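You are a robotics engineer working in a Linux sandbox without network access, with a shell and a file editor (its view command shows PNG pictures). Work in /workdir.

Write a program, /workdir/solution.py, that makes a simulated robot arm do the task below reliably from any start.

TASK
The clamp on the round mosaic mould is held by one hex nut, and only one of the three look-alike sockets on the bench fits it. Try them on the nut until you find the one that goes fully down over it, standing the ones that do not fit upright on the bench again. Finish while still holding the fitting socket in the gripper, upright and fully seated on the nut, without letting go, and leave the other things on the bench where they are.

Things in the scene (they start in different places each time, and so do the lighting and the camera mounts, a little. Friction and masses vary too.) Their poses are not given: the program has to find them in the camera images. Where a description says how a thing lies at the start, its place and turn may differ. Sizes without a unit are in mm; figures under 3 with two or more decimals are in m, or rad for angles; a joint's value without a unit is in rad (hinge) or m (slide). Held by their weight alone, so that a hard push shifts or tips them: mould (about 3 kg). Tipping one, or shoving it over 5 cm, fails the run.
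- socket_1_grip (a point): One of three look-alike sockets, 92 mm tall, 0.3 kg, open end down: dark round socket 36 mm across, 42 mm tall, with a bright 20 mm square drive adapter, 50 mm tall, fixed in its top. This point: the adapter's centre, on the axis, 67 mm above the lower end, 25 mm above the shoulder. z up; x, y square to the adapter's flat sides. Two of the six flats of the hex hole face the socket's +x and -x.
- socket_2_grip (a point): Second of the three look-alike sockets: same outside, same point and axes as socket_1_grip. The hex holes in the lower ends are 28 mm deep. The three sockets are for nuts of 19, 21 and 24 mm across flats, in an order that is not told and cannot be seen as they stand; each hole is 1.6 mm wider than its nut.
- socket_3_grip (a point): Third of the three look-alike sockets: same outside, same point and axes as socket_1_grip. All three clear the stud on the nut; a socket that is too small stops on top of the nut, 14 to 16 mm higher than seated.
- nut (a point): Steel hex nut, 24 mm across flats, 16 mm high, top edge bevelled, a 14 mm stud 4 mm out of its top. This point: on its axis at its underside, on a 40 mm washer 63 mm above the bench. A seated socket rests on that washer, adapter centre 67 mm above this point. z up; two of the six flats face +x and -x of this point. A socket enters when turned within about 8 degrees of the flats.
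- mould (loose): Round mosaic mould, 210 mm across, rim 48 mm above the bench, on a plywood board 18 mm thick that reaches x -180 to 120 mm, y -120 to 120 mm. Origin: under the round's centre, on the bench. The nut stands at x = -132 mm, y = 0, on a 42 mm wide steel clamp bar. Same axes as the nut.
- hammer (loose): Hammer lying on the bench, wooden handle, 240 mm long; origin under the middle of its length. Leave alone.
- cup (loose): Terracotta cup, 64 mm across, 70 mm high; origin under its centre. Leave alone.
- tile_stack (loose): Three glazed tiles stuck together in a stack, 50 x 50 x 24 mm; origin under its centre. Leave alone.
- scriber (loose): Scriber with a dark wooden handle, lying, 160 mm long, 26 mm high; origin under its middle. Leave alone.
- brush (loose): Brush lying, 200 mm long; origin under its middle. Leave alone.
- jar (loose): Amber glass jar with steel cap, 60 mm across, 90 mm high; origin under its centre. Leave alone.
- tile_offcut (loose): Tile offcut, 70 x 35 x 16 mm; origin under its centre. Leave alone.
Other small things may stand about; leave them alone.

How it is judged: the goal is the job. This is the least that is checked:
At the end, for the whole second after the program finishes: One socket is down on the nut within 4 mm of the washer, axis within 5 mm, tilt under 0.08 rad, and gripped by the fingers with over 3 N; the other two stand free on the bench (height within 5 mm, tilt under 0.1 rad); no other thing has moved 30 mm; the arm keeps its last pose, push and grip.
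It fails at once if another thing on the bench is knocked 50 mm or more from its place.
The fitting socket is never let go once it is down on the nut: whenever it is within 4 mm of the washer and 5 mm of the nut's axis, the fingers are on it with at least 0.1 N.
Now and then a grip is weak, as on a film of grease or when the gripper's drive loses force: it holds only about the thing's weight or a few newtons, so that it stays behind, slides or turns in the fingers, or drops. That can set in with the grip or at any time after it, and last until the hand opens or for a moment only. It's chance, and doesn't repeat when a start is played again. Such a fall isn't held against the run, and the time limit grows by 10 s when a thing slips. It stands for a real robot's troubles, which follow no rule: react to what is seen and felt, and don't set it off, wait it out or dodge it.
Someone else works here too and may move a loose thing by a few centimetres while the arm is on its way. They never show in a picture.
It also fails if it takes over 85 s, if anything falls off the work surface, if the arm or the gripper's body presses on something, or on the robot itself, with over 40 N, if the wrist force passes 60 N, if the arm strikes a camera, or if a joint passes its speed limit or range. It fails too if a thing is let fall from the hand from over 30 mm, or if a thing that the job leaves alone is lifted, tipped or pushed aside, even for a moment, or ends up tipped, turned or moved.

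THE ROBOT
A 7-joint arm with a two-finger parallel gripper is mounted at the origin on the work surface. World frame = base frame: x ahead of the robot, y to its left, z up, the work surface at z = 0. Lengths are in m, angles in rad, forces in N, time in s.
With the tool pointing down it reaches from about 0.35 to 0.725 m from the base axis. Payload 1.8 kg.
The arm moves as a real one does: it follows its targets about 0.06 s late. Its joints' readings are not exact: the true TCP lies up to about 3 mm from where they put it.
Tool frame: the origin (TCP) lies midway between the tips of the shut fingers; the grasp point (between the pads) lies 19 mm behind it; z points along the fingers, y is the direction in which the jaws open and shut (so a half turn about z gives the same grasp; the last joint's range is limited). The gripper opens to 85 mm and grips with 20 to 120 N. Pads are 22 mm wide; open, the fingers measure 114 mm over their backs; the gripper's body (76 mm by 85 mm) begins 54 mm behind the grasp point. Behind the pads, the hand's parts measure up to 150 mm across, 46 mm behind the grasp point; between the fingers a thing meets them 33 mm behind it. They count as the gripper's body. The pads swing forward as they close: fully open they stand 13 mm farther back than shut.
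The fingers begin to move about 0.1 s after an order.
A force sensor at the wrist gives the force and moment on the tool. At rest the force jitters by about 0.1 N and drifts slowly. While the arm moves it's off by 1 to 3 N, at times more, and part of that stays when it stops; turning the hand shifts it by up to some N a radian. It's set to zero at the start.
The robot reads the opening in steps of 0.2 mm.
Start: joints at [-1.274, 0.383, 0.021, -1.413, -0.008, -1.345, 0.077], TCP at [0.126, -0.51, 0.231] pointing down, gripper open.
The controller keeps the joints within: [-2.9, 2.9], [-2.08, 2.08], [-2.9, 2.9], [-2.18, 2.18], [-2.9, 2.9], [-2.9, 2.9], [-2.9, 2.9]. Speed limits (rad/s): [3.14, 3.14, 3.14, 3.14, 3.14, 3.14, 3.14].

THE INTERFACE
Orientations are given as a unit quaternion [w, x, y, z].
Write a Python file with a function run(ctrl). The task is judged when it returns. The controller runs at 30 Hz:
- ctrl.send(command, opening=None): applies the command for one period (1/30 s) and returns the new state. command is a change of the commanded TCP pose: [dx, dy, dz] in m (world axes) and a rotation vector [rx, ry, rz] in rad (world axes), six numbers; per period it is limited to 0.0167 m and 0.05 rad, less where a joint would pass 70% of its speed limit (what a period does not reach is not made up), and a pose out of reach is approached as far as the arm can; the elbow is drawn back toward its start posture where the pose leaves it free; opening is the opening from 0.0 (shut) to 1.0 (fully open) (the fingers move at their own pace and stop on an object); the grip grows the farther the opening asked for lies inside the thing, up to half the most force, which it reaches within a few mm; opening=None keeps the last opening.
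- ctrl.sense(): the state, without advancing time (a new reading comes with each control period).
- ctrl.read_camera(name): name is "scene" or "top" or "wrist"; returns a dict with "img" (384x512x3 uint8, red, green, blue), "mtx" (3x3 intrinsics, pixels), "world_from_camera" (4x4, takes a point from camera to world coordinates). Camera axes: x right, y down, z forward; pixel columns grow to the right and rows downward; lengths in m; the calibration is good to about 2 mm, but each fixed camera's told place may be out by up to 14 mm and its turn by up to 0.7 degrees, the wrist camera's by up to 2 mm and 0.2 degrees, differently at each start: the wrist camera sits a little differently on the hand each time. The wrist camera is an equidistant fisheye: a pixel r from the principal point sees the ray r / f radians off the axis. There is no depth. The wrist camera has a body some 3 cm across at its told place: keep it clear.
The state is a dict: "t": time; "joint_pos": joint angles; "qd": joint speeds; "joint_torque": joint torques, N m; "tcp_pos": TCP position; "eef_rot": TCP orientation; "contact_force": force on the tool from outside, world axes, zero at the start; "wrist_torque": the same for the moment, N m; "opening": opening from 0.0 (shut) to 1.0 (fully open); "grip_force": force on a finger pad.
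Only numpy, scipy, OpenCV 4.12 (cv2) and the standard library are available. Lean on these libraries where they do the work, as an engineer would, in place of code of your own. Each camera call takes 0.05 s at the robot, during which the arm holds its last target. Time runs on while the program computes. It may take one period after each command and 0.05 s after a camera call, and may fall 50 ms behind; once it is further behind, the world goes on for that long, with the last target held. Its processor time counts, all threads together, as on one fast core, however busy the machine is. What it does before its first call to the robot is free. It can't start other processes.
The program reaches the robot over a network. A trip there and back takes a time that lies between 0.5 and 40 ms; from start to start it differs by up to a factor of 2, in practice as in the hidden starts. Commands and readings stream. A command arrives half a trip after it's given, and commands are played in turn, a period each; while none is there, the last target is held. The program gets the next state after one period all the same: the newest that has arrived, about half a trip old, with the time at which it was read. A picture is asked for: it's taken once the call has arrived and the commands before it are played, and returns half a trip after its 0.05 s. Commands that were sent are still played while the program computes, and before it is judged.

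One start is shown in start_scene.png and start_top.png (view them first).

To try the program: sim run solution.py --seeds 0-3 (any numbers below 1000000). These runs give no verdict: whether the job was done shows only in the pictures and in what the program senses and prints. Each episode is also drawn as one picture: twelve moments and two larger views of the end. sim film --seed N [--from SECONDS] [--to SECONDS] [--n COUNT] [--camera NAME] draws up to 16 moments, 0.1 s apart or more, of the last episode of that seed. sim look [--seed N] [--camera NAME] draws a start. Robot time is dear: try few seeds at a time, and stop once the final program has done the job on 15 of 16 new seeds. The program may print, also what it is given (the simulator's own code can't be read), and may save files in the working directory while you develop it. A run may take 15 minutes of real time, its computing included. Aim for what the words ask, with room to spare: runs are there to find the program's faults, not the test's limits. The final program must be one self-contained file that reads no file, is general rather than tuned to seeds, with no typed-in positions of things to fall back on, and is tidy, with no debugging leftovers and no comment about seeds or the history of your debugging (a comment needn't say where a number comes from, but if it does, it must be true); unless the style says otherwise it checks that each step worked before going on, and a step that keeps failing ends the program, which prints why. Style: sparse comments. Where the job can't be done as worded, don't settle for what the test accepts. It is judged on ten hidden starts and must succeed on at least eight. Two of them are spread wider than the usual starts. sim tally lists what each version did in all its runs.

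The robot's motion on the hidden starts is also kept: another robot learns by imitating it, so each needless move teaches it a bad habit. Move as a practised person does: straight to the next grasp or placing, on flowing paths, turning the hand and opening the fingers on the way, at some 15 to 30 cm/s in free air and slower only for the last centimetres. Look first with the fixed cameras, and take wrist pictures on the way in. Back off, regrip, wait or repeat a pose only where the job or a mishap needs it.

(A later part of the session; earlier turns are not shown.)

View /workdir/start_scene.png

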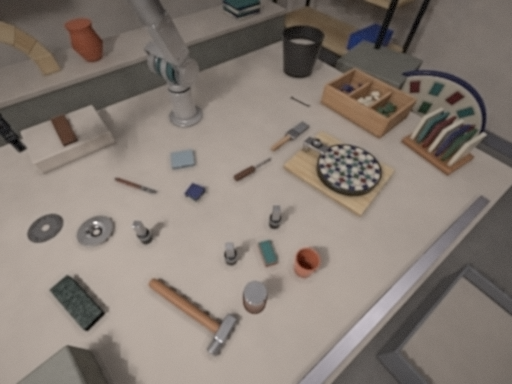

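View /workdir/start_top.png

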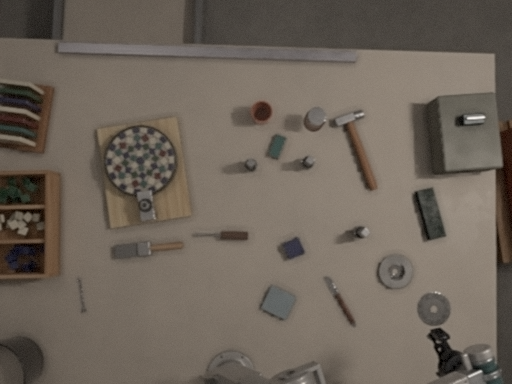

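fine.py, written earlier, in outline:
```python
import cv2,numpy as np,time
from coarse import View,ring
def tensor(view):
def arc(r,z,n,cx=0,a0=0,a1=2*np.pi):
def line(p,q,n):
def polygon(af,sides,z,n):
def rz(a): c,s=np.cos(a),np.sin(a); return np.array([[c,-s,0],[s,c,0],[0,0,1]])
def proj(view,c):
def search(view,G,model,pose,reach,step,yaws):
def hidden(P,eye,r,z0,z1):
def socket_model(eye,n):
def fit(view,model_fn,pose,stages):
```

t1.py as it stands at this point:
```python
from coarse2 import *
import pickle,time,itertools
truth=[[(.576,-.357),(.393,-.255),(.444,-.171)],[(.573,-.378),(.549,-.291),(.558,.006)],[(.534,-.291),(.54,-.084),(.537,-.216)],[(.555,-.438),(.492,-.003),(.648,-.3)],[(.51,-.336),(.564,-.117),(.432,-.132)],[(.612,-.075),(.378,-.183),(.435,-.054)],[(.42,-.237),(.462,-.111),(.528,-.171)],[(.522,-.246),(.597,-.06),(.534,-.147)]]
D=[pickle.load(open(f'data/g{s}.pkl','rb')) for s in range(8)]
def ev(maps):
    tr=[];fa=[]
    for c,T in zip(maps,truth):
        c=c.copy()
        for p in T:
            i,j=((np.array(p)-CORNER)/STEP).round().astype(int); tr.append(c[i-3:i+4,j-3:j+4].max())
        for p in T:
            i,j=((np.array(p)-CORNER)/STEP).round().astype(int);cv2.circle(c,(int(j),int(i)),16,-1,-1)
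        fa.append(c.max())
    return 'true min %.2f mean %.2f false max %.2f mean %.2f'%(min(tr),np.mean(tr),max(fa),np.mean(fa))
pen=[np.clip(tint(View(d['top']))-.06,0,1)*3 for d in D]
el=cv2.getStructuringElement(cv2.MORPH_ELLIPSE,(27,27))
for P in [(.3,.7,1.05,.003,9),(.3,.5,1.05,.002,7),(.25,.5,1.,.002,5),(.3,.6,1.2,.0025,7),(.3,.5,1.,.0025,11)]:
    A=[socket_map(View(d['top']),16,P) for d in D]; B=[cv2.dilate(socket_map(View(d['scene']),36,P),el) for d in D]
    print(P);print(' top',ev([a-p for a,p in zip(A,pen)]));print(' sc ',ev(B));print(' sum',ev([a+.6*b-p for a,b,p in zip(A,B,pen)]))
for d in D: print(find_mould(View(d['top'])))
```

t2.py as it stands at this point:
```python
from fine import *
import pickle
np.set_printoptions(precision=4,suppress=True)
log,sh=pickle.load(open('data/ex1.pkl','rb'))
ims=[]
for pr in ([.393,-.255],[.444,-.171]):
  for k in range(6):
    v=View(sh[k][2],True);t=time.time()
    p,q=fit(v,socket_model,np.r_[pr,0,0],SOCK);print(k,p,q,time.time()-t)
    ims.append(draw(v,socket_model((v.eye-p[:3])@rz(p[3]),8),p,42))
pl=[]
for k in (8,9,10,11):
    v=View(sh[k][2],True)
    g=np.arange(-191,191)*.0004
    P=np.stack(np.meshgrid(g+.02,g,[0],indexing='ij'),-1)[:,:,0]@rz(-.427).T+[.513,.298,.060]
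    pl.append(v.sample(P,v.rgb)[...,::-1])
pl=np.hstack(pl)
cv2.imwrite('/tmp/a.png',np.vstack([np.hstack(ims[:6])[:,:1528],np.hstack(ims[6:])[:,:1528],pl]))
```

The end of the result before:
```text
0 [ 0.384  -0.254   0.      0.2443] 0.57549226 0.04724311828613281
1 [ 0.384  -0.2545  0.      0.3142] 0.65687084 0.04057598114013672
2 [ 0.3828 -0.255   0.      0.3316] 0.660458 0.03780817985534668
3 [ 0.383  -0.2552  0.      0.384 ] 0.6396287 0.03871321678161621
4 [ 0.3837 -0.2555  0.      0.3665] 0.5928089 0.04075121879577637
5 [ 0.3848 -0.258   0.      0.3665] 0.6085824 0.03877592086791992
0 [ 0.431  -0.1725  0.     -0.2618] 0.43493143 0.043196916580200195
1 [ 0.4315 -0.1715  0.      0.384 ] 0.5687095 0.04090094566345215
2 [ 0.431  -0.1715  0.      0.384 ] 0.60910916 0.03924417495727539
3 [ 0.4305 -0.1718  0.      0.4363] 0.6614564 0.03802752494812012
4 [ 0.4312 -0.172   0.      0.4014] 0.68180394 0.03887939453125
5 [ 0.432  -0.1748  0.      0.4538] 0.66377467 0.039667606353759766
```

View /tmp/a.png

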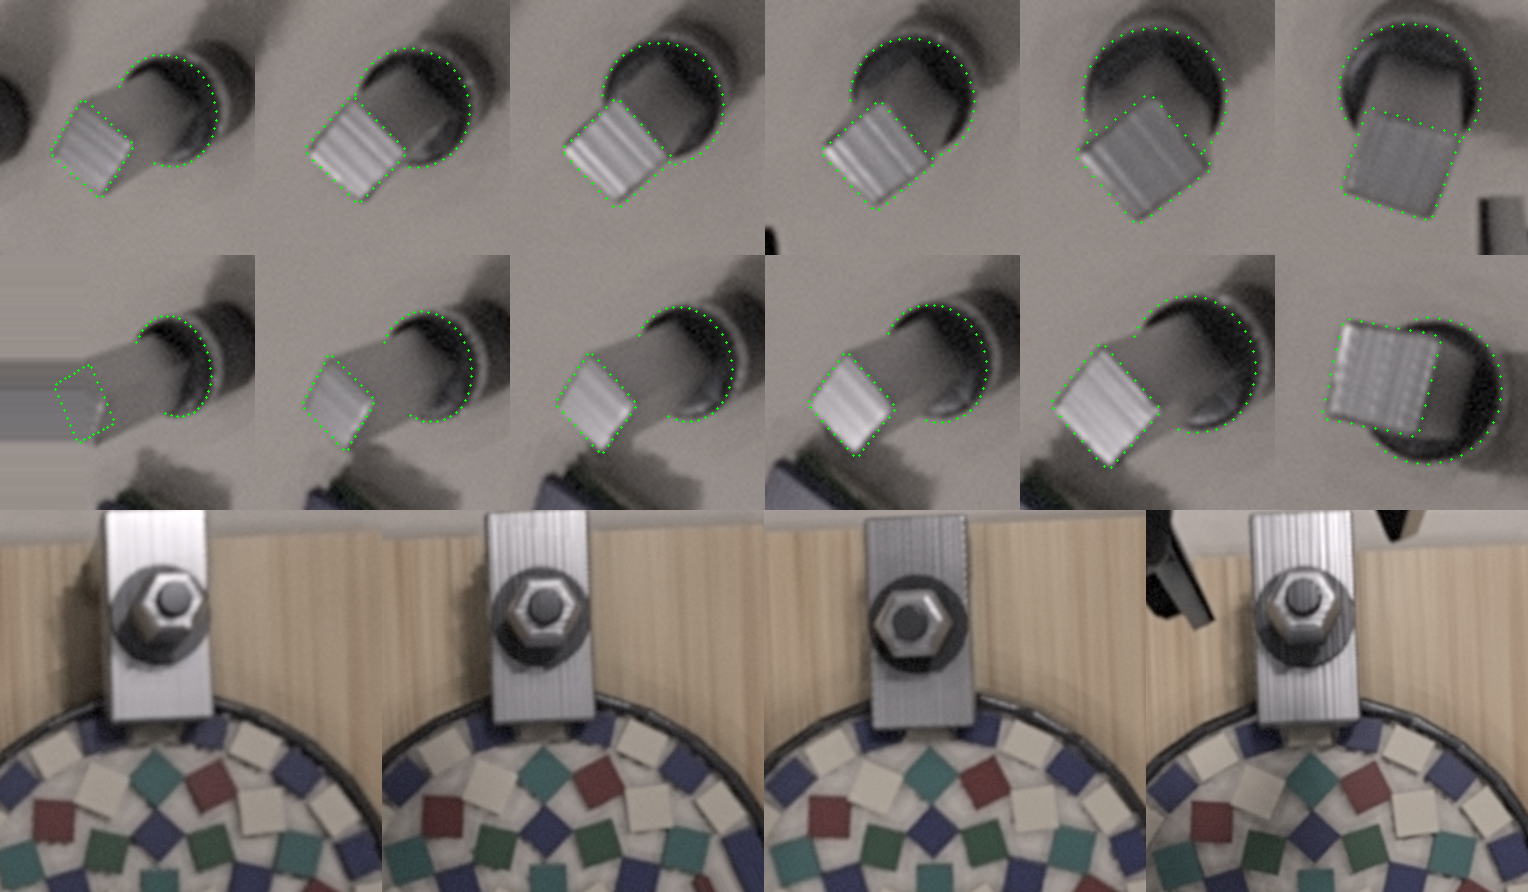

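```bash
cd /workdir; cat > t3.py <<'E'
from fine import *
import pickle
from scipy.spatial.transform import Rotation as R
ims=[]
for k in range(4):
    d=pickle.load(open(f'data/g{k}.pkl','rb'));s=d['s']
    T=np.eye(4);T[:3,:3]=R.from_quat(s['eef_rot'],scalar_first=True).as_matrix();T[:3,3]=s['tcp_pos']
    w=dict(d['wrist']);w['world_from_camera']=np.linalg.inv(T)@w['world_from_camera']
    w['img']=(255*(w['img']/255.)**.6).astype(np.uint8)
    v=View(w,True)
    row=[]
    for sg in (-1,1):
        y=sg*.0425
        m=np.vstack([line((-.011,y,-.013),(.011,y,-.013),6),line((.011,y,-.013),(.011,y,-.05),8),line((-.011,y,-.013),(-.011,y,-.05),8)])
        c=v.project(m[:,:3]).mean(0).astype(int)
        im=cv2.resize(v.rgb[c[1]-50:c[1]+50,c[0]-38:c[0]+38,::-1],None,fx=5,fy=5,interpolation=cv2.INTER_CUBIC)
        for p in (v.project(m[:,:3])-c+[38.5,50.5])*5-.5: cv2.circle(im,tuple(np.round(p).astype(int)),2,(0,255,0),-1)
        row.append(im)
    ims.append(np.hstack(row))
cv2.imwrite('/tmp/a.png',np.vstack([np.hstack(ims[:2]),np.hstack(ims[2:])]))
E
python t3.py
```

View /tmp/a.png

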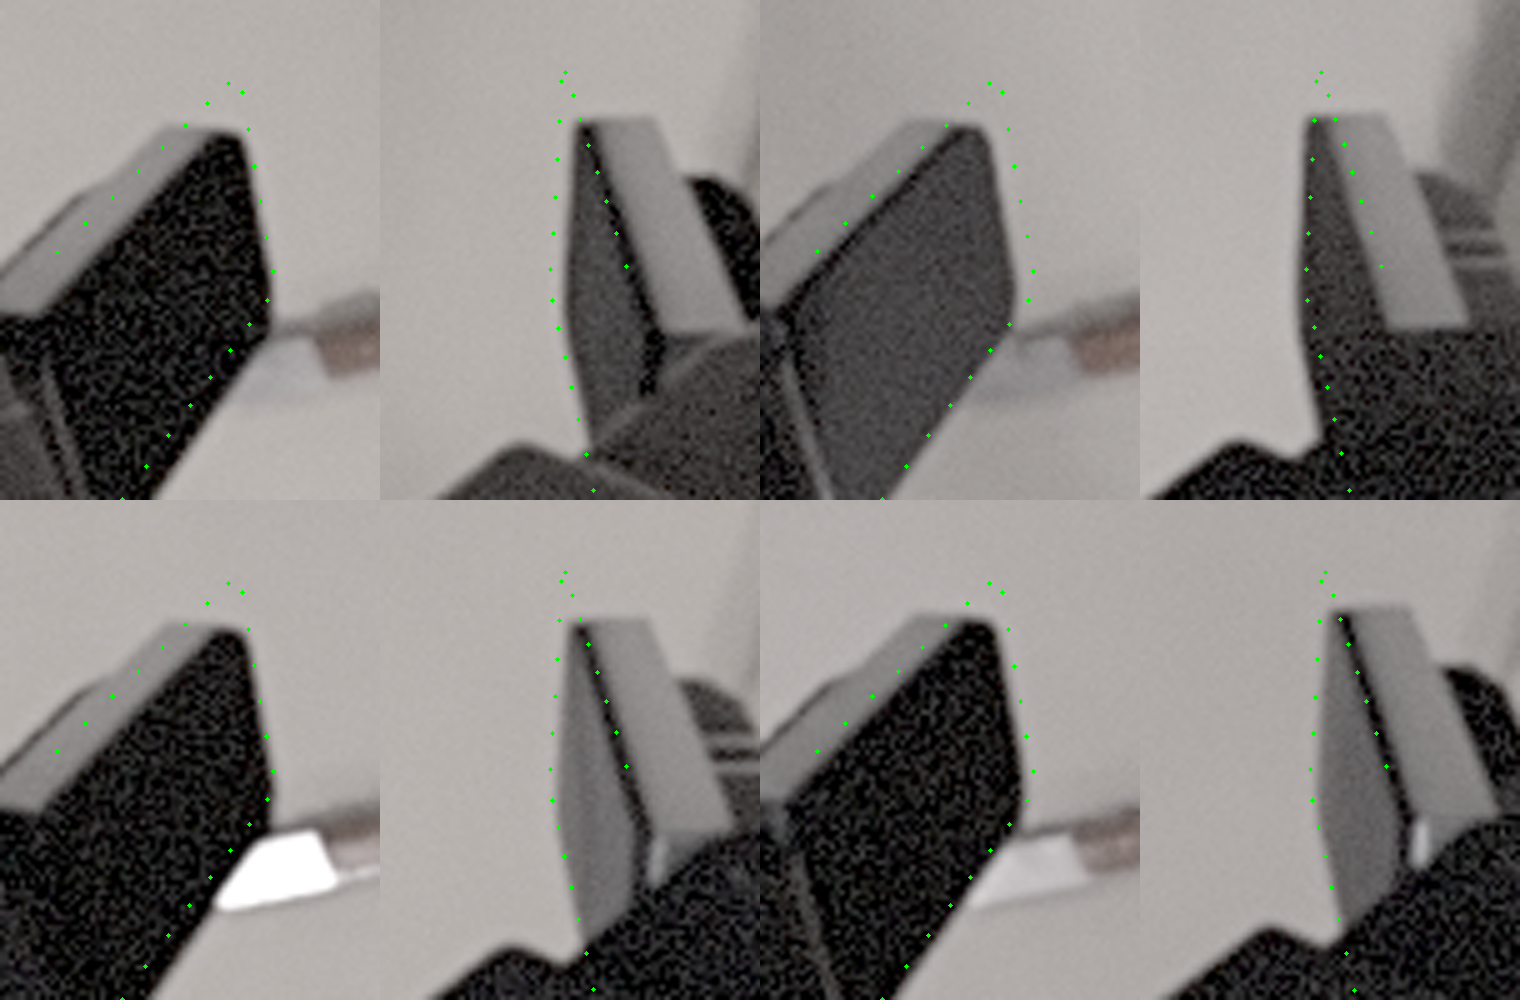

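```bash
cd /workdir; cat > t3.py <<'E'
from fine import *
import pickle
from scipy.spatial.transform import Rotation as R
from scipy.optimize import minimize
np.set_printoptions(precision=2,suppress=True)
def model(w,y0,z0):
    out=[]
    for y in (-y0,y0):
        out+=[line((-w,y,z0),(w,y,z0),12),line((-w,y,z0),(-w,y,z0-.02),8)]
        out+=[line((w,y,z0),(w,y*1.15,z0),6)]
    return np.vstack(out)
ims=[]
for k in range(8):
    d=pickle.load(open(f'data/g{k}.pkl','rb'));s=d['s']
    T=np.eye(4);T[:3,:3]=R.from_quat(s['eef_rot'],scalar_first=True).as_matrix();T[:3,3]=s['tcp_pos']
    w=dict(d['wrist']);w['world_from_camera']=np.linalg.inv(T)@w['world_from_camera']
    v=View(w,True);G=tensor(v)
    res=[]
    for W in (.009,.0095,.01,.0105,.011):
      for dz in np.arange(-.004,.0041,.0005):
        m=model(W,.0425,-.013)
        p,q=search(v,G,m,np.array([-.002,0,dz,0]),.004,.0002,[0.]);res.append((q,W,p))
    q,W,p=max(res,key=lambda r:r[0]);print(k,q,W,p*1e3,[ (round(float(max(r[0] for r in res if r[1]==W)),3)) for W in (.009,.0095,.01,.0105,.011)])
    v.rgb=(255*(w['img']/255.)**.6).astype(np.uint8)
    row=[]
    m=model(W,.0425,-.013)[:,:3]+p[:3]
    for sg in (-1,1):
        c=v.project(np.array([0,sg*.0425,-.024])).astype(int)
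        im=cv2.resize(v.rgb[c[1]-50:c[1]+50,c[0]-38:c[0]+38,::-1],None,fx=5,fy=5,interpolation=cv2.INTER_CUBIC)
        for p in (v.project(m)-c+[38.5,50.5])*5-.5: cv2.circle(im,tuple(np.round(p).astype(int)),2,(0,255,0),-1)
        row.append(im)
    ims.append(np.hstack(row))
cv2.imwrite('/tmp/a.png',np.vstack([np.hstack(ims[:2]),np.hstack(ims[4:6])]))
E
python t3.py
```

View /tmp/a.png

```text
0 0.8558246 0.01 [-3.   0.8 -3.   0. ] [0.827, 0.853, 0.856, 0.845, 0.805]
1 0.83744586 0.0095 [-2.8 -1.  -2.   0. ] [0.82, 0.837, 0.832, 0.801, 0.747]
2 0.83210015 0.0095 [-3.2  0.4 -1.5  0. ] [0.825, 0.832, 0.831, 0.793, 0.739]
3 0.8303042 0.0095 [-1.6  0.2 -3.   0. ] [0.815, 0.83, 0.819, 0.8, 0.749]
4 0.8069756 0.01 [-1.8  0.2 -0.5  0. ] [0.78, 0.8, 0.807, 0.769, 0.724]
5 0.85986465 0.0095 [-0.4  0.8 -1.   0. ] [0.851, 0.86, 0.843, 0.831, 0.768]
6 0.8194085 0.0095 [-2.   0.8 -3.   0. ] [0.794, 0.819, 0.813, 0.799, 0.77]
7 0.84254396 0.0095 [-2.  -0.4 -2.   0. ] [0.827, 0.843, 0.839, 0.826, 0.777]
```

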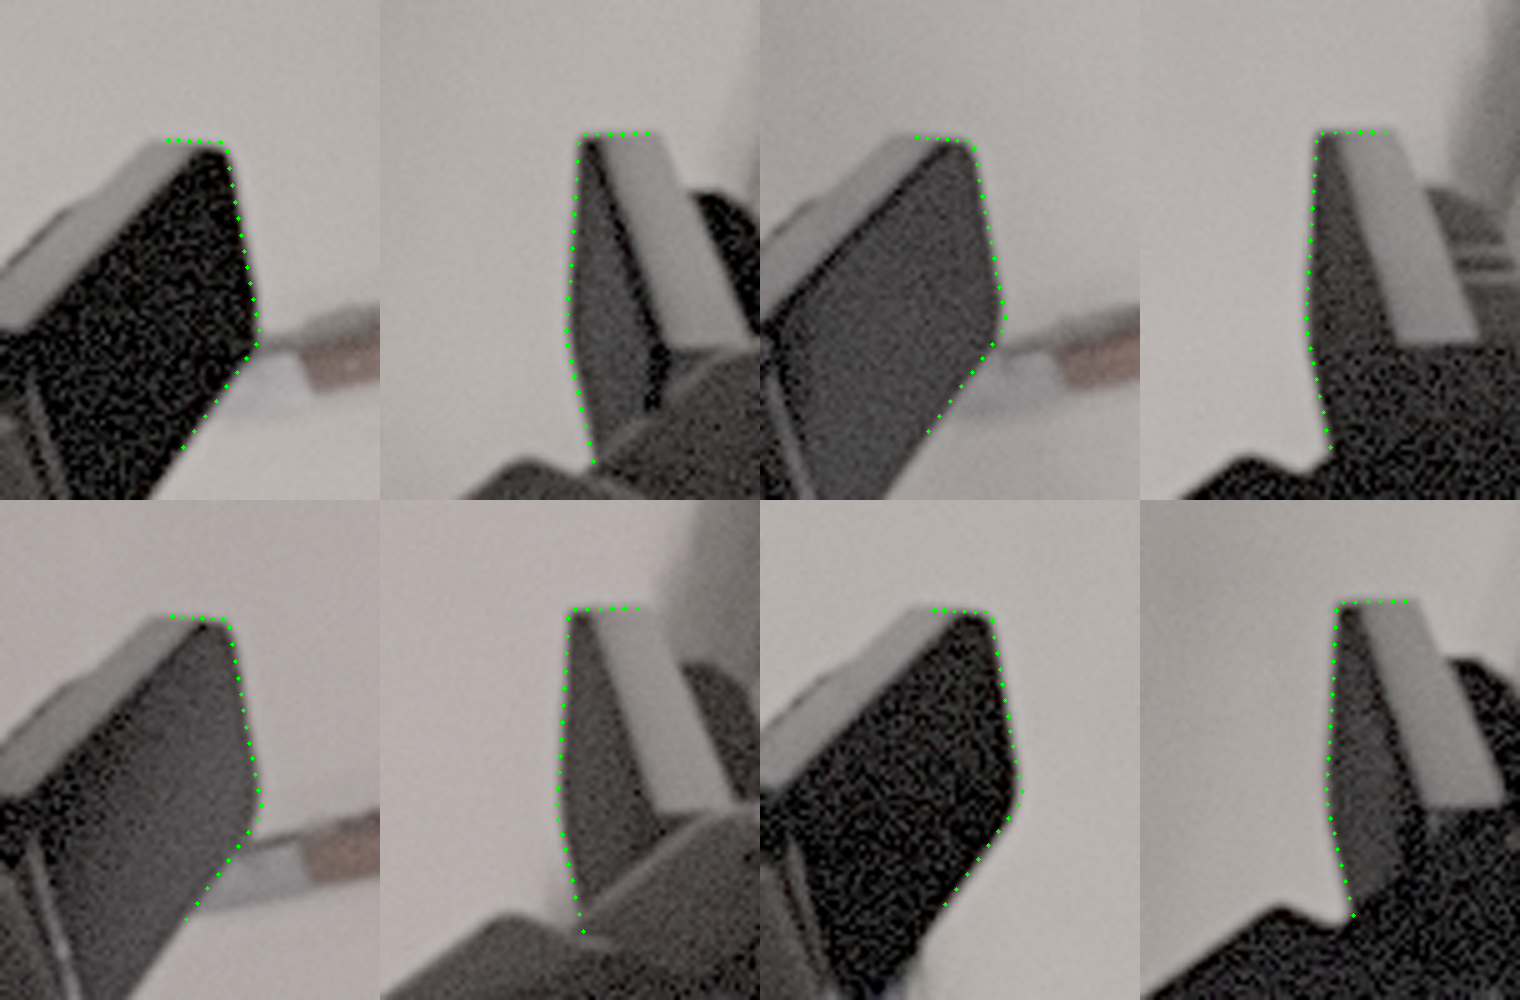

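```bash
cd /workdir; cat > vision.txt <<'E'
"""Try three look-alike sockets on the mould's nut and stay seated with the one that fits.

Poses are [x, y, z, yaw]. The hand always points down.
"""
import cv2
import numpy as np
from scipy.signal.windows import tukey
from scipy.spatial.transform import Rotation

cv2.setNumThreads(1)

DT = 1 / 30
START_TCP = (0.126, -0.51, 0.231)
STROKE = 0.085

SOCKET_R, SHOULDER_Z, SOCKET_H, ADAPTER = 0.018, 0.042, 0.092, 0.020
WASHER_Z, NUT_H, STUD_H, NUT_ARM = 0.063, 0.016, 0.004, 0.132
MOULD_R, RIM_Z = 0.105, 0.048

# Grid on which the fixed cameras' pictures are searched: rows along x, columns along y.
CELL = 0.003
CORNER = np.array([0.15, -0.60])
SHAPE = (256, 416)


def rz(a):
    c, s = np.cos(a), np.sin(a)
    return np.array([[c, -s, 0], [s, c, 0], [0, 0, 1]])


def wrap(a, period=2 * np.pi):
    return (a + period / 2) % period - period / 2


def ring(r, z, n=24, phase=0.0):
    a = phase + np.arange(n) * 2 * np.pi / n
    return np.c_[r * np.cos(a), r * np.sin(a), np.full(n, z)]


# ---------------------------------------------------------------- cameras

class View:
    """One picture with its camera model."""

    def __init__(self, rgb, mtx, frame_from_camera, fisheye=False):
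        self.rgb, self.fisheye = rgb, fisheye
        self.K = np.asarray(mtx, np.float32)
        self.grey = cv2.cvtColor(rgb, cv2.COLOR_RGB2GRAY).astype(np.float32)
        self.R, self.eye = frame_from_camera[:3, :3], frame_from_camera[:3, 3]
        self.edges = edge_tensor(rgb) if fisheye else None

    def pixels(self, x, y, z):
        if self.fisheye:
            r = np.sqrt(x * x + y * y) + 1e-9
            k = np.arctan2(r, z) / r
        else:
            k = 1 / np.maximum(z, 1e-3)
        return x * k * self.K[0, 0] + self.K[0, 2], y * k * self.K[1, 1] + self.K[1, 2]

    def project(self, pts):
        return np.stack(self.pixels(*np.moveaxis((pts - self.eye) @ self.R, -1, 0)), -1)

    def sample(self, pts, img=None):
        uv = self.project(pts).astype(np.float32)
        return cv2.remap(self.grey if img is None else img, uv.reshape(-1, *uv.shape[-2:]), None,
                         cv2.INTER_LINEAR, borderMode=cv2.BORDER_REPLICATE)

    def plan(self, z, img=None, margin=0):
        """A fixed camera's picture laid onto the search grid at height z."""
        h, w = SHAPE[0] + 2 * margin, SHAPE[1] + 2 * margin
        px = np.float32([[0, 0], [w, 0], [w, h], [0, h]]) / 2
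        pts = np.c_[CORNER + (px[:, ::-1] - margin) * CELL, np.full(4, z)]
        H = cv2.getPerspectiveTransform(px, self.project(pts).astype(np.float32))
        return cv2.warpPerspective(self.grey if img is None else img, H, (w, h),
                                   flags=cv2.INTER_LINEAR | cv2.WARP_INVERSE_MAP,
                                   borderMode=cv2.BORDER_REPLICATE)


def edge_tensor(rgb):
    img = cv2.GaussianBlur(np.sqrt(rgb.astype(np.float32) + 4), (0, 0), 0.7)
    gx, gy = cv2.Sobel(img, -1, 1, 0, scale=1 / 8), cv2.Sobel(img, -1, 0, 1, scale=1 / 8)
    mean = np.full((1, 3), 1 / 3, np.float32)
    return cv2.merge([cv2.transform(g, mean) for g in (gx * gx - gy * gy, 2 * gx * gy)])


# ---------------------------------------------------------------- survey with the fixed cameras

def band_mean(img, r0, r1):
    n = int(np.ceil(r1 / CELL))
    r = np.hypot(*np.mgrid[-n:n + 1, -n:n + 1]) * CELL
    kernel = ((r >= r0) & (r <= r1)).astype(np.float32)
    return cv2.filter2D(img, -1, kernel / kernel.sum())


def peaks(score, count, apart):
    score, found = score.copy(), []
    for _ in range(count):
        _, best, _, cell = cv2.minMaxLoc(score)
        found.append((CORNER + CELL * np.array(cell[::-1]), best))
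        cv2.circle(score, cell, int(apart / CELL), -9, -1)
    return found


def socket_template(view, xy, half, up=4):
    """How a socket standing at xy looks in the plan at shoulder height, and the box around it."""
    shades = np.ones(((2 * half + 1) * up,) * 2, np.float32)
    eye = view.eye - np.r_[xy, 0]
    stem = ADAPTER / np.sqrt(np.pi)
    corners = []
    for r, z0, z1, shade in ((SOCKET_R, 0, SHOULDER_Z, 0.3), (stem, SHOULDER_Z, SOCKET_H, 0.5),
                             (stem, SOCKET_H, SOCKET_H, 1.0)):
        pts = np.r_[ring(r, z0), ring(r, z1)]
        flat = eye[:2] + (pts[:, :2] - eye[:2]) * (eye[2] - SHOULDER_Z) / (eye[2] - pts[:, 2:])
        cells = flat[:, ::-1] / CELL + half
        cv2.fillConvexPoly(shades, cv2.convexHull(np.int32((cells + 0.5) * up)), shade)
        corners.append(cells)
    shades = cv2.resize(shades, None, fx=1 / up, fy=1 / up, interpolation=cv2.INTER_AREA)
    x0, y0 = np.maximum(np.vstack(corners).min(0).round().astype(int) - 5, 0)
    x1, y1 = np.vstack(corners).max(0).round().astype(int) + 6
    return cv2.GaussianBlur(shades, (0, 0), 0.8)[y0:y1, x0:x1], x0, y0


def socket_likeness(view, half, tile=32):
    plan = view.plan(SHOULDER_Z, margin=half)
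    score = np.zeros(SHAPE, np.float32)
    for i in range(0, SHAPE[0], tile):
        for j in range(0, SHAPE[1], tile):
            xy = CORNER + CELL * (np.array([i, j]) + tile / 2)
            if not 0.25 < np.hypot(*xy) < 0.83:
                continue
            t, x, y = socket_template(view, xy, half)
            part = plan[i + y:i + y + t.shape[0] + tile - 1, j + x:j + x + t.shape[1] + tile - 1]
            contrast = cv2.matchTemplate(part, t, cv2.TM_CCOEFF) / (t.var() * t.size * part.mean() + 1e-6)
            score[i:i + tile, j:j + tile] = (cv2.matchTemplate(part, t, cv2.TM_CCOEFF_NORMED)
                                             * np.clip(contrast / 0.6, 0, 1))
    return score


def tint(rgb):
    """Distance of each pixel's hue from the commonest one, the bench's."""
    hue = np.log(cv2.GaussianBlur(rgb.astype(np.float32), (0, 0), 1.5) + 8)
    hue -= hue.mean(2, keepdims=True)
    return np.linalg.norm(hue - np.median(hue[::4, ::4], (0, 1)), axis=2)


def survey_sockets(top, scene, mould):
    """Likely socket places with their scores, best first."""
    slack = cv2.getStructuringElement(cv2.MORPH_ELLIPSE, (27, 27))
    coloured = band_mean(tint(top.plan(SHOULDER_Z, top.rgb)), 0, SOCKET_R)
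    score = (socket_likeness(top, 16) + 0.6 * cv2.dilate(socket_likeness(scene, 36), slack)
             - 3 * np.clip(coloured - 0.06, 0, 1))
    centre = (mould[:2] + rz(mould[3])[:2, 0] * 0.1 - CORNER) / CELL
    cv2.circle(score, (int(centre[1]), int(centre[0])), int(0.14 / CELL), -9, -1)
    return peaks(score, 6, 0.05)


def survey_nut(top):
    """Find the mosaic in its dark rim, then the dark washer on the circle around it."""
    plan = np.log(top.plan(RIM_Z) + 8)
    busy = band_mean(np.minimum(np.abs(plan - cv2.GaussianBlur(plan, (0, 0), 3)), 0.25), 0, 0.095)
    rim = band_mean(plan, 0.109, 0.115) + band_mean(plan, 0.085, 0.096) - 2 * band_mean(plan, 0.099, 0.105)
    (centre, score), = peaks(rim + 5 * busy, 1, MOULD_R)
    around = np.vstack([ring(NUT_ARM + dr, 0, 720, np.pi) for dr in (-0.003, 0, 0.003)]) + np.r_[centre, 0]
    stud, washer, bar = (np.log(top.sample(around[:, None] + ring(r, z)) + 8)
                         for r, z in ((0.007, 0.08), (0.016, WASHER_Z), (0.025, 0.06)))
    x, y, _ = around[np.argmax(stud.mean(1) + bar.mean(1) - 2 * washer.mean(1) - washer.std(1))]
    return np.array([x, y, 0, np.arctan2(centre[1] - y, centre[0] - x)]), score


# ---------------------------------------------------------------- outline fits in wrist pictures
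# An outline is an array of rows [point, tangent] in the thing's own frame.

def line(p, q, n):
    p, q = np.array(p, float), np.array(q, float)
    return np.c_[p + (np.arange(n)[:, None] + 0.5) / n * (q - p), np.tile((q - p) / np.linalg.norm(q - p), (n, 1))]


def circle(r, z, n, x=0.0):
    return np.c_[ring(r, z, n) + [x, 0, 0], ring(1, 0, n, np.pi / 2)]


def polygon(flats, sides, z, n):
    corners = ring(flats / 2 / np.cos(np.pi / sides), z, sides, np.pi / sides)
    return np.vstack([line(corners[k - 1], corners[k], n) for k in range(sides)])


def clear_of(outline, eye, r, z0, z1, axis=(0, 0)):
    """The part of an outline that an upright cylinder does not hide."""
    pts = outline[:, None, :3]
    share = (np.linspace(z0, z1, 10) - pts[..., 2]) / (eye[2] - pts[..., 2])
    ray = pts[..., :2] + share[..., None] * (eye[:2] - pts[..., :2]) - axis
    return outline[~((share > 0) & (np.linalg.norm(ray, axis=2) < r)).any(1)]


def socket_outline(eye, n):
    shoulder = clear_of(circle(SOCKET_R, SHOULDER_Z, 5 * n), eye, 0.012, SHOULDER_Z, SOCKET_H)
    return np.vstack([shoulder, polygon(ADAPTER, 4, SOCKET_H, n)])


def nut_outline(eye, n):
    top = WASHER_Z + NUT_H
    washer = clear_of(circle(0.020, WASHER_Z, 6 * n), eye, 0.014, WASHER_Z, top)
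    corners = [(-0.042, -0.021, 0.06), (0.042, -0.021, 0.06), (0.042, 0.021, 0.06), (-0.042, 0.021, 0.06)]
    bar = clear_of(np.vstack([line(corners[k - 1], corners[k], n * (1 + k % 2)) for k in range(4)]),
                   eye, 0.021, 0.06, WASHER_Z)
    return np.vstack([washer, circle(0.007, top + STUD_H, 3 * n), bar])


def pad_outline():
    """Silhouette of the fully open pads in the tool frame."""
    w, z, parts = 0.0097, -0.015, []
    for y in (-STROKE / 2, STROKE / 2):
        parts += [line((-w, y, z), (w, y, z), 12), line((-w, y, z), (-w, y, z - 0.02), 8),
                  line((w, y, z), (w, 1.15 * y, z), 6)]
    return np.vstack(parts)


def grid(reach, step, heights=(0.0,)):
    g = np.arange(-round(reach / step), round(reach / step) + 1) * step
    return np.stack(np.meshgrid(g, g, heights), -1).reshape(-1, 3)


def match(view, outline, pose, shifts, turns=(0.0,)):
    """The shift and turn of pose that lays the outline best on the picture's edges, and how well (0..1)."""
    moved = (shifts @ view.R).T.astype(np.float32)[:, :, None]
    scores = []
    for turn in turns:
        R = rz(pose[3] + turn)
        pts = outline[:, :3] @ R.T + pose[:3]
        du, dv = (view.project(pts + 1e-4 * outline[:, 3:] @ R.T) - view.project(pts)).T
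        double = (2 * np.arctan2(dv, du)).astype(np.float32)
        u, v = view.pixels(*(moved + ((pts - view.eye) @ view.R).T.astype(np.float32)[:, None]))
        e = cv2.remap(view.edges, u, v, cv2.INTER_LINEAR)
        across = np.sqrt(np.maximum(-e[..., 0] * np.cos(double) - e[..., 1] * np.sin(double), 0))
        scores.append((across / (across + 0.3)).mean(1))
    i, j = np.unravel_index(np.argmax(scores), (len(turns), len(shifts)))
    return pose + np.r_[shifts[j], turns[i]], float(scores[i][j])


def fit(view, outline_from, pose, stages):
    for shifts, degrees, n in stages:
        outline = outline_from((view.eye - pose[:3]) @ rz(pose[3]), n)
        pose, score = match(view, outline, pose, shifts, np.radians(degrees))
    return pose, score


def fit_socket(view, pose, reach):
    return fit(view, socket_outline, pose, ((grid(reach, 0.002), range(-36, 37, 18), 3),
                                            (grid(0.003, 0.001), range(-45, 45, 6), 6),
                                            (grid(0.001, 0.00025), range(-4, 5), 10)))


def fit_nut(view, pose, reach):
    return fit(view, nut_outline, pose, ((grid(reach, 0.002), (-8, 0, 8), 3),
                                         (grid(0.003, 0.001), range(-15, 16, 2), 6),
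                                         (grid(0.001, 0.0002), np.arange(-1.5, 2, 0.5), 10)))


def fit_mount(view):
    """Where the pads seem to be in a view in the tool frame, less where they are."""
    pose, _ = match(view, pad_outline(), np.zeros(4), grid(0.006, 0.0005, np.arange(-4, 5, 2) * 0.001))
    pose, score = match(view, pad_outline(), pose, grid(0.001, 0.0002, np.arange(-3, 4) * 0.0005))
    return pose[:3], score

E
cat > t1.py <<'E'
exec(open('vision.txt').read())
import pickle,time
np.set_printoptions(precision=4,suppress=True)
V=lambda d,f=False:View(d['img'],d['mtx'],d['world_from_camera'],f)
for s in range(8):
    d=pickle.load(open(f'data/g{s}.pkl','rb'));t=time.time()
    top,sc=V(d['top']),V(d['scene']);n,q=survey_nut(top);t1=time.time();c=survey_sockets(top,sc,n);t2=time.time()
    st=d['s'];T=np.eye(4);T[:3,:3]=Rotation.from_quat(st['eef_rot'],scalar_first=True).as_matrix();T[:3,3]=st['tcp_pos']
    m=fit_mount(View(d['wrist']['img'],d['wrist']['mtx'],np.linalg.inv(T)@d['wrist']['world_from_camera'],True))
    print(s,n,round(q,2),[round(x[1],2) for x in c],m,'%.3f %.3f %.3f'%(t1-t,t2-t1,time.time()-t2))
log,sh=pickle.load(open('data/ex1.pkl','rb'))
for k in range(6,12):
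    t=time.time();print(fit_nut(V(sh[k][2],True),np.array([.513,.298,0,-.427]),.05),time.time()-t)
E
python t1.py
```

```text
0 [ 0.5102  0.299   0.     -0.4276] 1.52 [1.37, 1.3, 1.26, 1.05, 0.9, 0.89] (array([-0.0029,  0.001 , -0.001 ]), 0.857353925704956) 0.074 0.211 0.037
1 [0.4576 0.2919 0.     0.3403] 1.48 [1.35, 1.32, 1.24, 0.85, 0.83, 0.79] (array([-0.0026, -0.001 , -0.0005]), 0.8378382325172424) 0.051 0.192 0.020
2 [ 0.452   0.1771  0.     -0.3491] 1.42 [1.33, 1.31, 1.21, 0.93, 0.88, 0.88] (array([-0.0035,  0.0005,  0.    ]), 0.8275295495986938) 0.048 0.206 0.022
3 [0.4171 0.2914 0.     0.0436] 1.48 [1.34, 1.28, 1.25, 0.9, 0.89, 0.87] (array([-0.0016,  0.0002, -0.001 ]), 0.8308766484260559) 0.050 0.203 0.020
4 [ 0.5006  0.1752  0.     -0.3665] 1.45 [1.36, 1.35, 1.24, 0.98, 0.95, 0.91] (array([-0.002 ,  0.0002,  0.002 ]), 0.8057073354721069) 0.050 0.202 0.022
5 [ 0.4826  0.2633  0.     -0.2007] 1.59 [1.27, 1.25, 1.1, 0.9, 0.89, 0.88] (array([-0.0002,  0.0008,  0.001 ]), 0.8537107706069946) 0.050 0.203 0.022
6 [ 0.5587  0.1938  0.     -0.1047] 1.4 [1.32, 1.31, 1.29, 0.82, 0.82, 0.76] (array([-0.002 ,  0.0008, -0.001 ]), 0.8194825053215027) 0.050 0.204 0.022
7 [ 0.5256  0.2408  0.     -0.2356] 1.52 [1.33, 1.33, 1.28, 0.96, 0.94, 0.9] (array([-0.002 , -0.0005,  0.    ]), 0.8361696004867554) 0.050 0.206 0.020
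(array([ 0.4946,  0.2908,  0.    , -0.3921]), 0.6749616265296936) 0.040487051010131836
(array([ 0.4948,  0.2912,  0.    , -0.3834]), 0.695428192615509) 0.03914284706115723
(array([ 0.495 ,  0.2918,  0.    , -0.4095]), 0.6968836188316345) 0.0393366813659668
(array([ 0.4954,  0.2914,  0.    , -0.3834]), 0.6884754300117493) 0.041533708572387695
(array([ 0.4972,  0.2894,  0.    , -0.3659]), 0.670505940914154) 0.042168378829956055
(array([ 0.4962,  0.2912,  0.    , -0.3834]), 0.6439165472984314) 0.0418093204498291
```

```bash
cd /workdir; python - <<'E'
s=open('vision.txt').read()
s=s.replace('''    """Silhouette of the fully open pads in the tool frame."""
    w, z, parts = 0.0097, -0.015, []''','''    """Silhouette of the fully open pads in the hand's frame."""
    w, z, parts = 0.0097, 0.015, []''').replace("z - 0.02), 8)","z + 0.02), 8)").replace("in a view in the tool frame","in a view in the hand's frame")
s=s.replace('''        self.edges = edge_tensor(rgb) if fisheye else None
''','''        self.edges = edge_tensor(rgb) if fisheye else None

    def placed(self, frame_from_camera):
        view = copy.copy(self)
        view.R, view.eye = frame_from_camera[:3, :3], frame_from_camera[:3, 3]
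        return view
''').replace("import cv2\n","import copy\n\nimport cv2\n")
open('vision.txt','w').write(s)
E
cat > motion.txt <<'E'

# ---------------------------------------------------------------- arm

class Arm:
    """Plays overlapping smooth strokes, so that a path flows and its end can be moved on the way."""

    def __init__(self, ctrl):
        self.ctrl, self.state, self.opening = ctrl, ctrl.sense(), 1.0
        self.pose = np.r_[START_TCP, self.sensed[3]]
        self.steps = np.zeros((0, 4))
        self.forces = [np.zeros(3)]
        shot = ctrl.read_camera("wrist")
        self.mount = np.linalg.inv(self.frame()) @ shot["world_from_camera"]
        error, score = fit_mount(View(shot["img"], shot["mtx"], self.mount, True))
        self.mount_fix = np.eye(4)
        if score > 0.6:
            self.mount_fix[:3, 3] = -error @ self.mount[:3, :3]

    def frame(self):
        """World from hand: origin at the TCP, x toward the camera, z up."""
        T = np.eye(4)
        T[:3, :3] = Rotation.from_quat(np.roll(self.state["eef_rot"], -1)).as_matrix() * [1, -1, -1]
        T[:3, 3] = self.state["tcp_pos"]
        return T

    @property
    def sensed(self):
        T = self.frame()
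        return np.r_[T[:3, 3], np.arctan2(T[1, 0], T[0, 0])]

    @property
    def goal(self):
        return self.pose + self.steps.sum(0)

    def force(self, periods=2):
        return np.mean(self.forces[-periods:], 0)

    def look(self):
        """A wrist picture, placed in the world and in the hand's frame."""
        shot = self.ctrl.read_camera("wrist")
        view = View(shot["img"], shot["mtx"], shot["world_from_camera"] @ self.mount_fix, True)
        return view, view.placed(self.mount @ self.mount_fix)

    def fixed_view(self, name):
        shot = self.ctrl.read_camera(name)
        return View(shot["img"], shot["mtx"], shot["world_from_camera"])

    def stroke(self, xy=None, z=None, yaw=None, speed=0.28, ramp=0.55, delay=0.0, least=0.0):
        """Adds a stroke that brings the goal to the given values; returns the time at which it ends."""
        delta = np.zeros(4)
        for part, value in ((slice(0, 2), xy), (2, z), (3, yaw)):
            if value is not None:
                delta[part] = value - self.goal[part]
        flat_out = max(np.linalg.norm(delta[:3]) / speed, abs(delta[3]) / 1.3)
        ramp = min(ramp, max(np.sqrt(flat_out * ramp), 0.2))
        n, start = round(max(flat_out + ramp, 2 * ramp, least) / DT), max(round(delay / DT), 0)
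        share = tukey(n + 2, min(2 * ramp / (n * DT), 1.0))[1:-1]
        self.steps = np.pad(self.steps, ((0, max(start + n - len(self.steps), 0)), (0, 0)))
        self.steps[start:start + n] += np.outer(share / share.sum(), delta)
        return (start + n) * DT

    def cancel(self):
        self.steps = self.steps[:0]

    def tick(self, extra=(0, 0, 0, 0)):
        step = self.steps[:1].sum(0) + extra
        made = step / max(1.0, np.linalg.norm(step[:3]) / 0.015, abs(step[3]) / 0.048)
        self.steps = self.steps[1:]
        if np.any(made != step):
            self.steps = np.pad(self.steps, ((0, int(not len(self.steps))), (0, 0)))
            self.steps[0] += step - made
        self.state = self.ctrl.send(np.r_[made[:3], 0, 0, made[3]], self.opening)
        self.pose = self.pose + made
        self.forces.append(np.array(self.state["contact_force"]))

    def play(self, seconds=None):
        for _ in range(len(self.steps) if seconds is None else round(seconds / DT)):
            self.tick()

E
cat > job1.txt <<'E'

def run(ctrl):
    arm=Arm(ctrl); top,scene=arm.fixed_view('top'),arm.fixed_view('scene')
    nut,_=survey_nut(top); c=[p for p,q in survey_sockets(top,scene,nut)[:3]]
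    c.sort(key=lambda p:np.linalg.norm(p-nut[:2]))
    for xy in c[:2]:
        s=np.r_[xy,0,0]
        arm.opening=.5
        d=0
        if arm.pose[2]<.1: d=arm.stroke(z=.135)-.35
        T=arm.stroke(xy=xy,z=.135,yaw=np.arctan2(xy[1],xy[0]),delay=d)
        arm.play(T-.25)
        s,q=fit_socket(arm.look()[0],s,.054); print(s,q)
        yaw=arm.goal[3]+wrap(s[3]-arm.goal[3],np.pi/2)
        T=arm.stroke(xy=s[:2],yaw=yaw,z=.108); arm.play(T-.1)
        s,q=fit_socket(arm.look()[0],s,.01); print(s,q)
        yaw=arm.goal[3]+wrap(s[3]-arm.goal[3],np.pi/2)
        arm.stroke(xy=s[:2],yaw=yaw);arm.stroke(z=.047,speed=.1);arm.play()
        arm.opening=0.1; arm.play(.7); arm.look()
        home=arm.pose.copy()
        d=arm.stroke(z=.165)-.35
        ny=nut[3]+wrap(np.arctan2(nut[1],nut[0])-.3-nut[3],np.pi/6)*0
        back=rz(ny)[:2,0]*.03
        T=arm.stroke(xy=nut[:2]-back,yaw=ny,delay=d);arm.play(T-.2)
        nut,q=fit_nut(arm.look()[0],nut,.05);print(nut,q)
        T=arm.stroke(xy=nut[:2],yaw=nut[3]);arm.stroke(z=.137,delay=.15);arm.play()
        arm.play(.5);arm.look()
        f0=arm.force(6)
        for i in range(200):
            arm.tick((0,0,-.0003,0))
            if arm.force()[2]-f0[2]>10: break
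        arm.play(.7);arm.look()
        arm.stroke(yaw=arm.goal[3]+np.pi/6,least=1.5) if arm.pose[2]>.118 else 0
        arm.play();arm.play(.5)
        for i in range(200):
            arm.tick((0,0,-.0003,0))
            if arm.force()[2]-f0[2]>10: break
        arm.play(.5);arm.look()
        if arm.pose[2]<.116: return
        d=arm.stroke(z=.165)-.3
        T=arm.stroke(xy=home[:2],yaw=home[3],delay=d)
        arm.stroke(z=home[2]+.006,delay=T-.3);arm.play()
        f0=arm.force(3)
        for i in range(100):
            arm.tick((0,0,-.0005,0))
            if arm.force()[2]-f0[2]>4: break
        arm.opening=.5;arm.play(.5)
E
cat > rec.txt <<'E'

_run=run
def run(ctrl):
    import pickle,time,traceback
    np.set_printoptions(precision=4,suppress=True)
    class C:
        log=[];shots=[];acc=np.zeros(6)
        def sense(s): return ctrl.sense()
        def send(s,c,o=None):
            r=ctrl.send(c,o);s.acc=s.acc+c;s.log.append((s.acc,o,r));return r
        def read_camera(s,n):
            r=ctrl.read_camera(n);s.shots.append((n,r,ctrl.sense()));return r
    c=C();c.log=[];c.shots=[]
    try: _run(c)
    except Exception: print(traceback.format_exc())
    k=time.time_ns()%10**7
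    pickle.dump((c.log,c.shots),open(f'data/r_{k}.pkl','wb'));print('REC',k)
E
cat > go.sh <<'E'
#!/bin/bash
# go.sh jobfile seeds
cat vision.txt motion.txt $1 rec.txt > dev.py
sim run dev.py --seeds $2 | tee /tmp/out.txt
awk '/^seed [0-9]+:/{s=$2;sub(":","",s)} /REC/{system("mv data/r_"$2".pkl data/run"s".pkl")}' /tmp/out.txt
cat /tmp/out.txt >> data/all.log
E
chmod +x go.sh
cat > show.py <<'E'
import pickle,sys,numpy as np,cv2
from scipy.spatial.transform import Rotation as R
np.set_printoptions(precision=1,suppress=True,linewidth=170,floatmode='fixed')
log,sh=pickle.load(open(f'data/run{sys.argv[1]}.pkl','rb'))
if len(sys.argv)>2:
    a,b=float(sys.argv[2]),float(sys.argv[3]);k=int(sys.argv[4]) if len(sys.argv)>4 else 1
    for c,o,s in log[::k]:
        if a<=s['t']<=b:
            p=c[:3]+[.126,-.51,.231];m=R.from_quat(s['eef_rot'],scalar_first=True).as_matrix()
            print('%.2f'%s['t'],p*1e3,'e',(s['tcp_pos']-p)*1e3,'yaw %.1f %.1f'%(np.degrees(c[5]-1.3188),np.degrees(np.arctan2(m[1,0],m[0,0]))),'tilt',m[:2,2]*1e3,'F',s['contact_force'],'M',s['wrist_torque']*100,'o %.2f %.1f g %.1f'%(o,s['opening']*85,s['grip_force']))
else:
    im=[]
    for n,r,s in sh:
        i=r['img'][...,::-1].copy();cv2.putText(i,'%.1f'%s['t'],(5,20),0,.6,(0,255,255),2)
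        if n=='wrist' or s['t']>1: im.append(i)
    im=im[1:];im+=[im[0]*0]*(-len(im)%4)
    cv2.imwrite('/tmp/a.png',np.vstack([np.hstack(im[i:i+4]) for i in range(0,len(im),4)]))
E
./go.sh job1.txt 1; python show.py 1
```

View /tmp/a.png

```text
seed 1: ran (34.18 s, 0.23 s of it while the program computed)
  peaks (forces smoothed over 0.04 s; joint_speed as a share of its limit): {'wrist_N': 17.87, 'joint_speed': 0.65}
  printed:
    [ 0.5628 -0.014   0.     -0.192 ] 0.579669713973999
    [ 0.5635 -0.015   0.     -0.2094] 0.6011359691619873
    [0.4668 0.2703 0.     0.3403] 0.5893306732177734
    [ 0.5573 -0.3122  0.     -0.5585] 0.5374094247817993
    [ 0.5577 -0.3127  0.     -0.576 ] 0.5739907026290894
    [0.4668 0.2697 0.     0.3665] 0.5960450172424316
    REC 9253101
seed 1 drawn, picture: /workdir/pics/film_11_1.png
1 run
```

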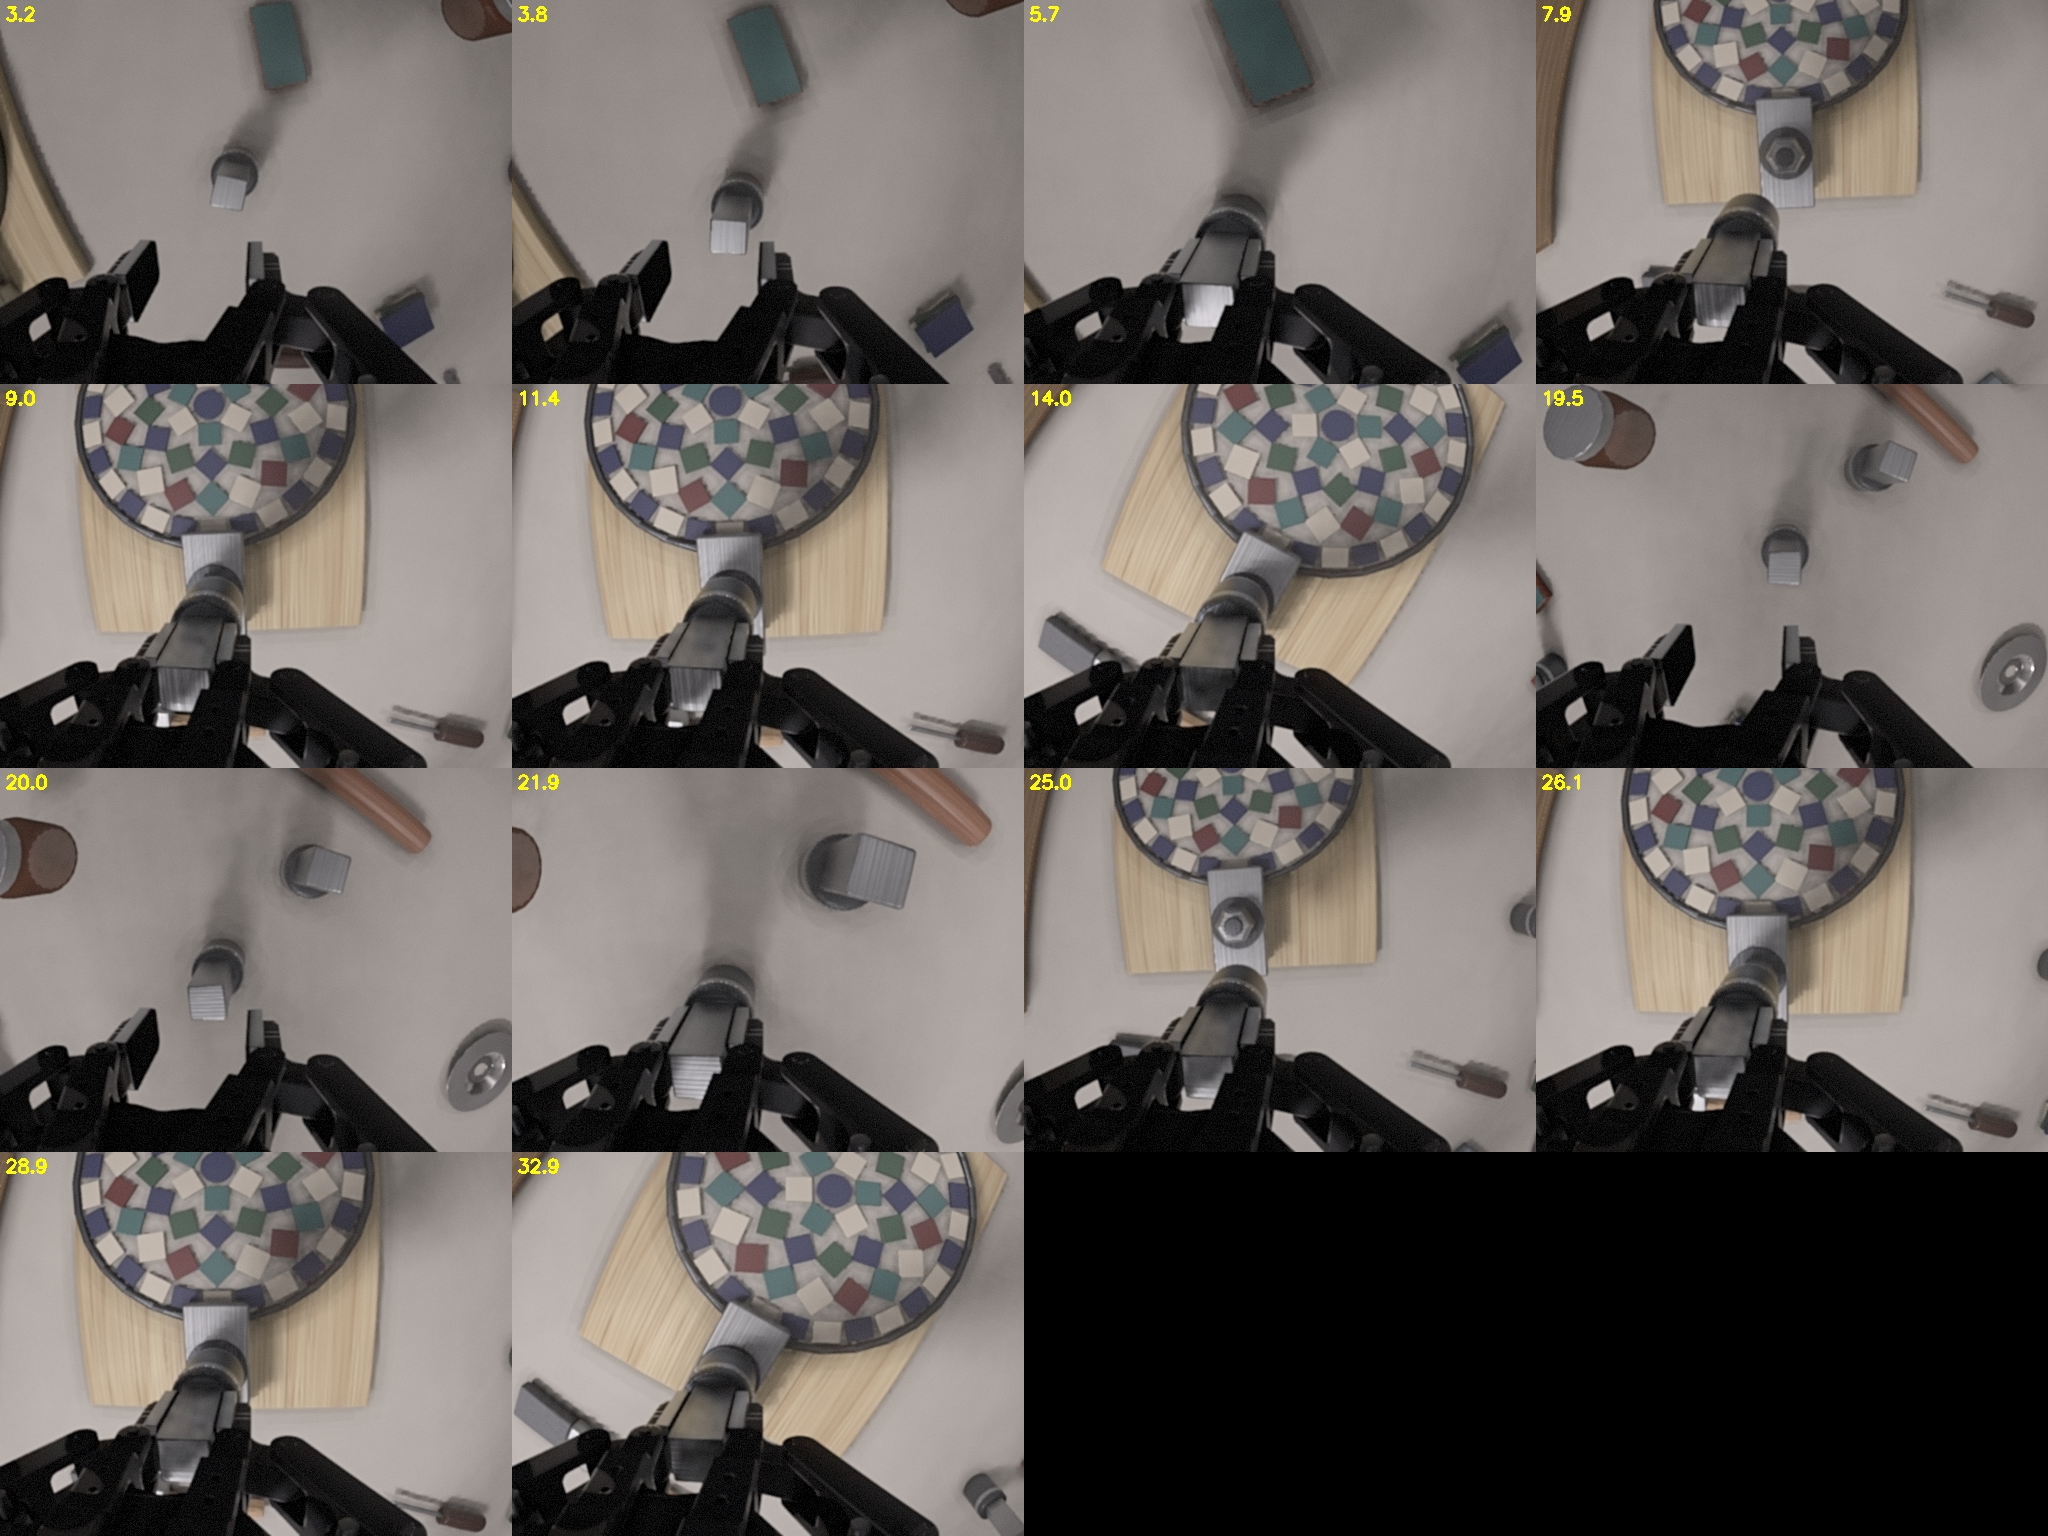

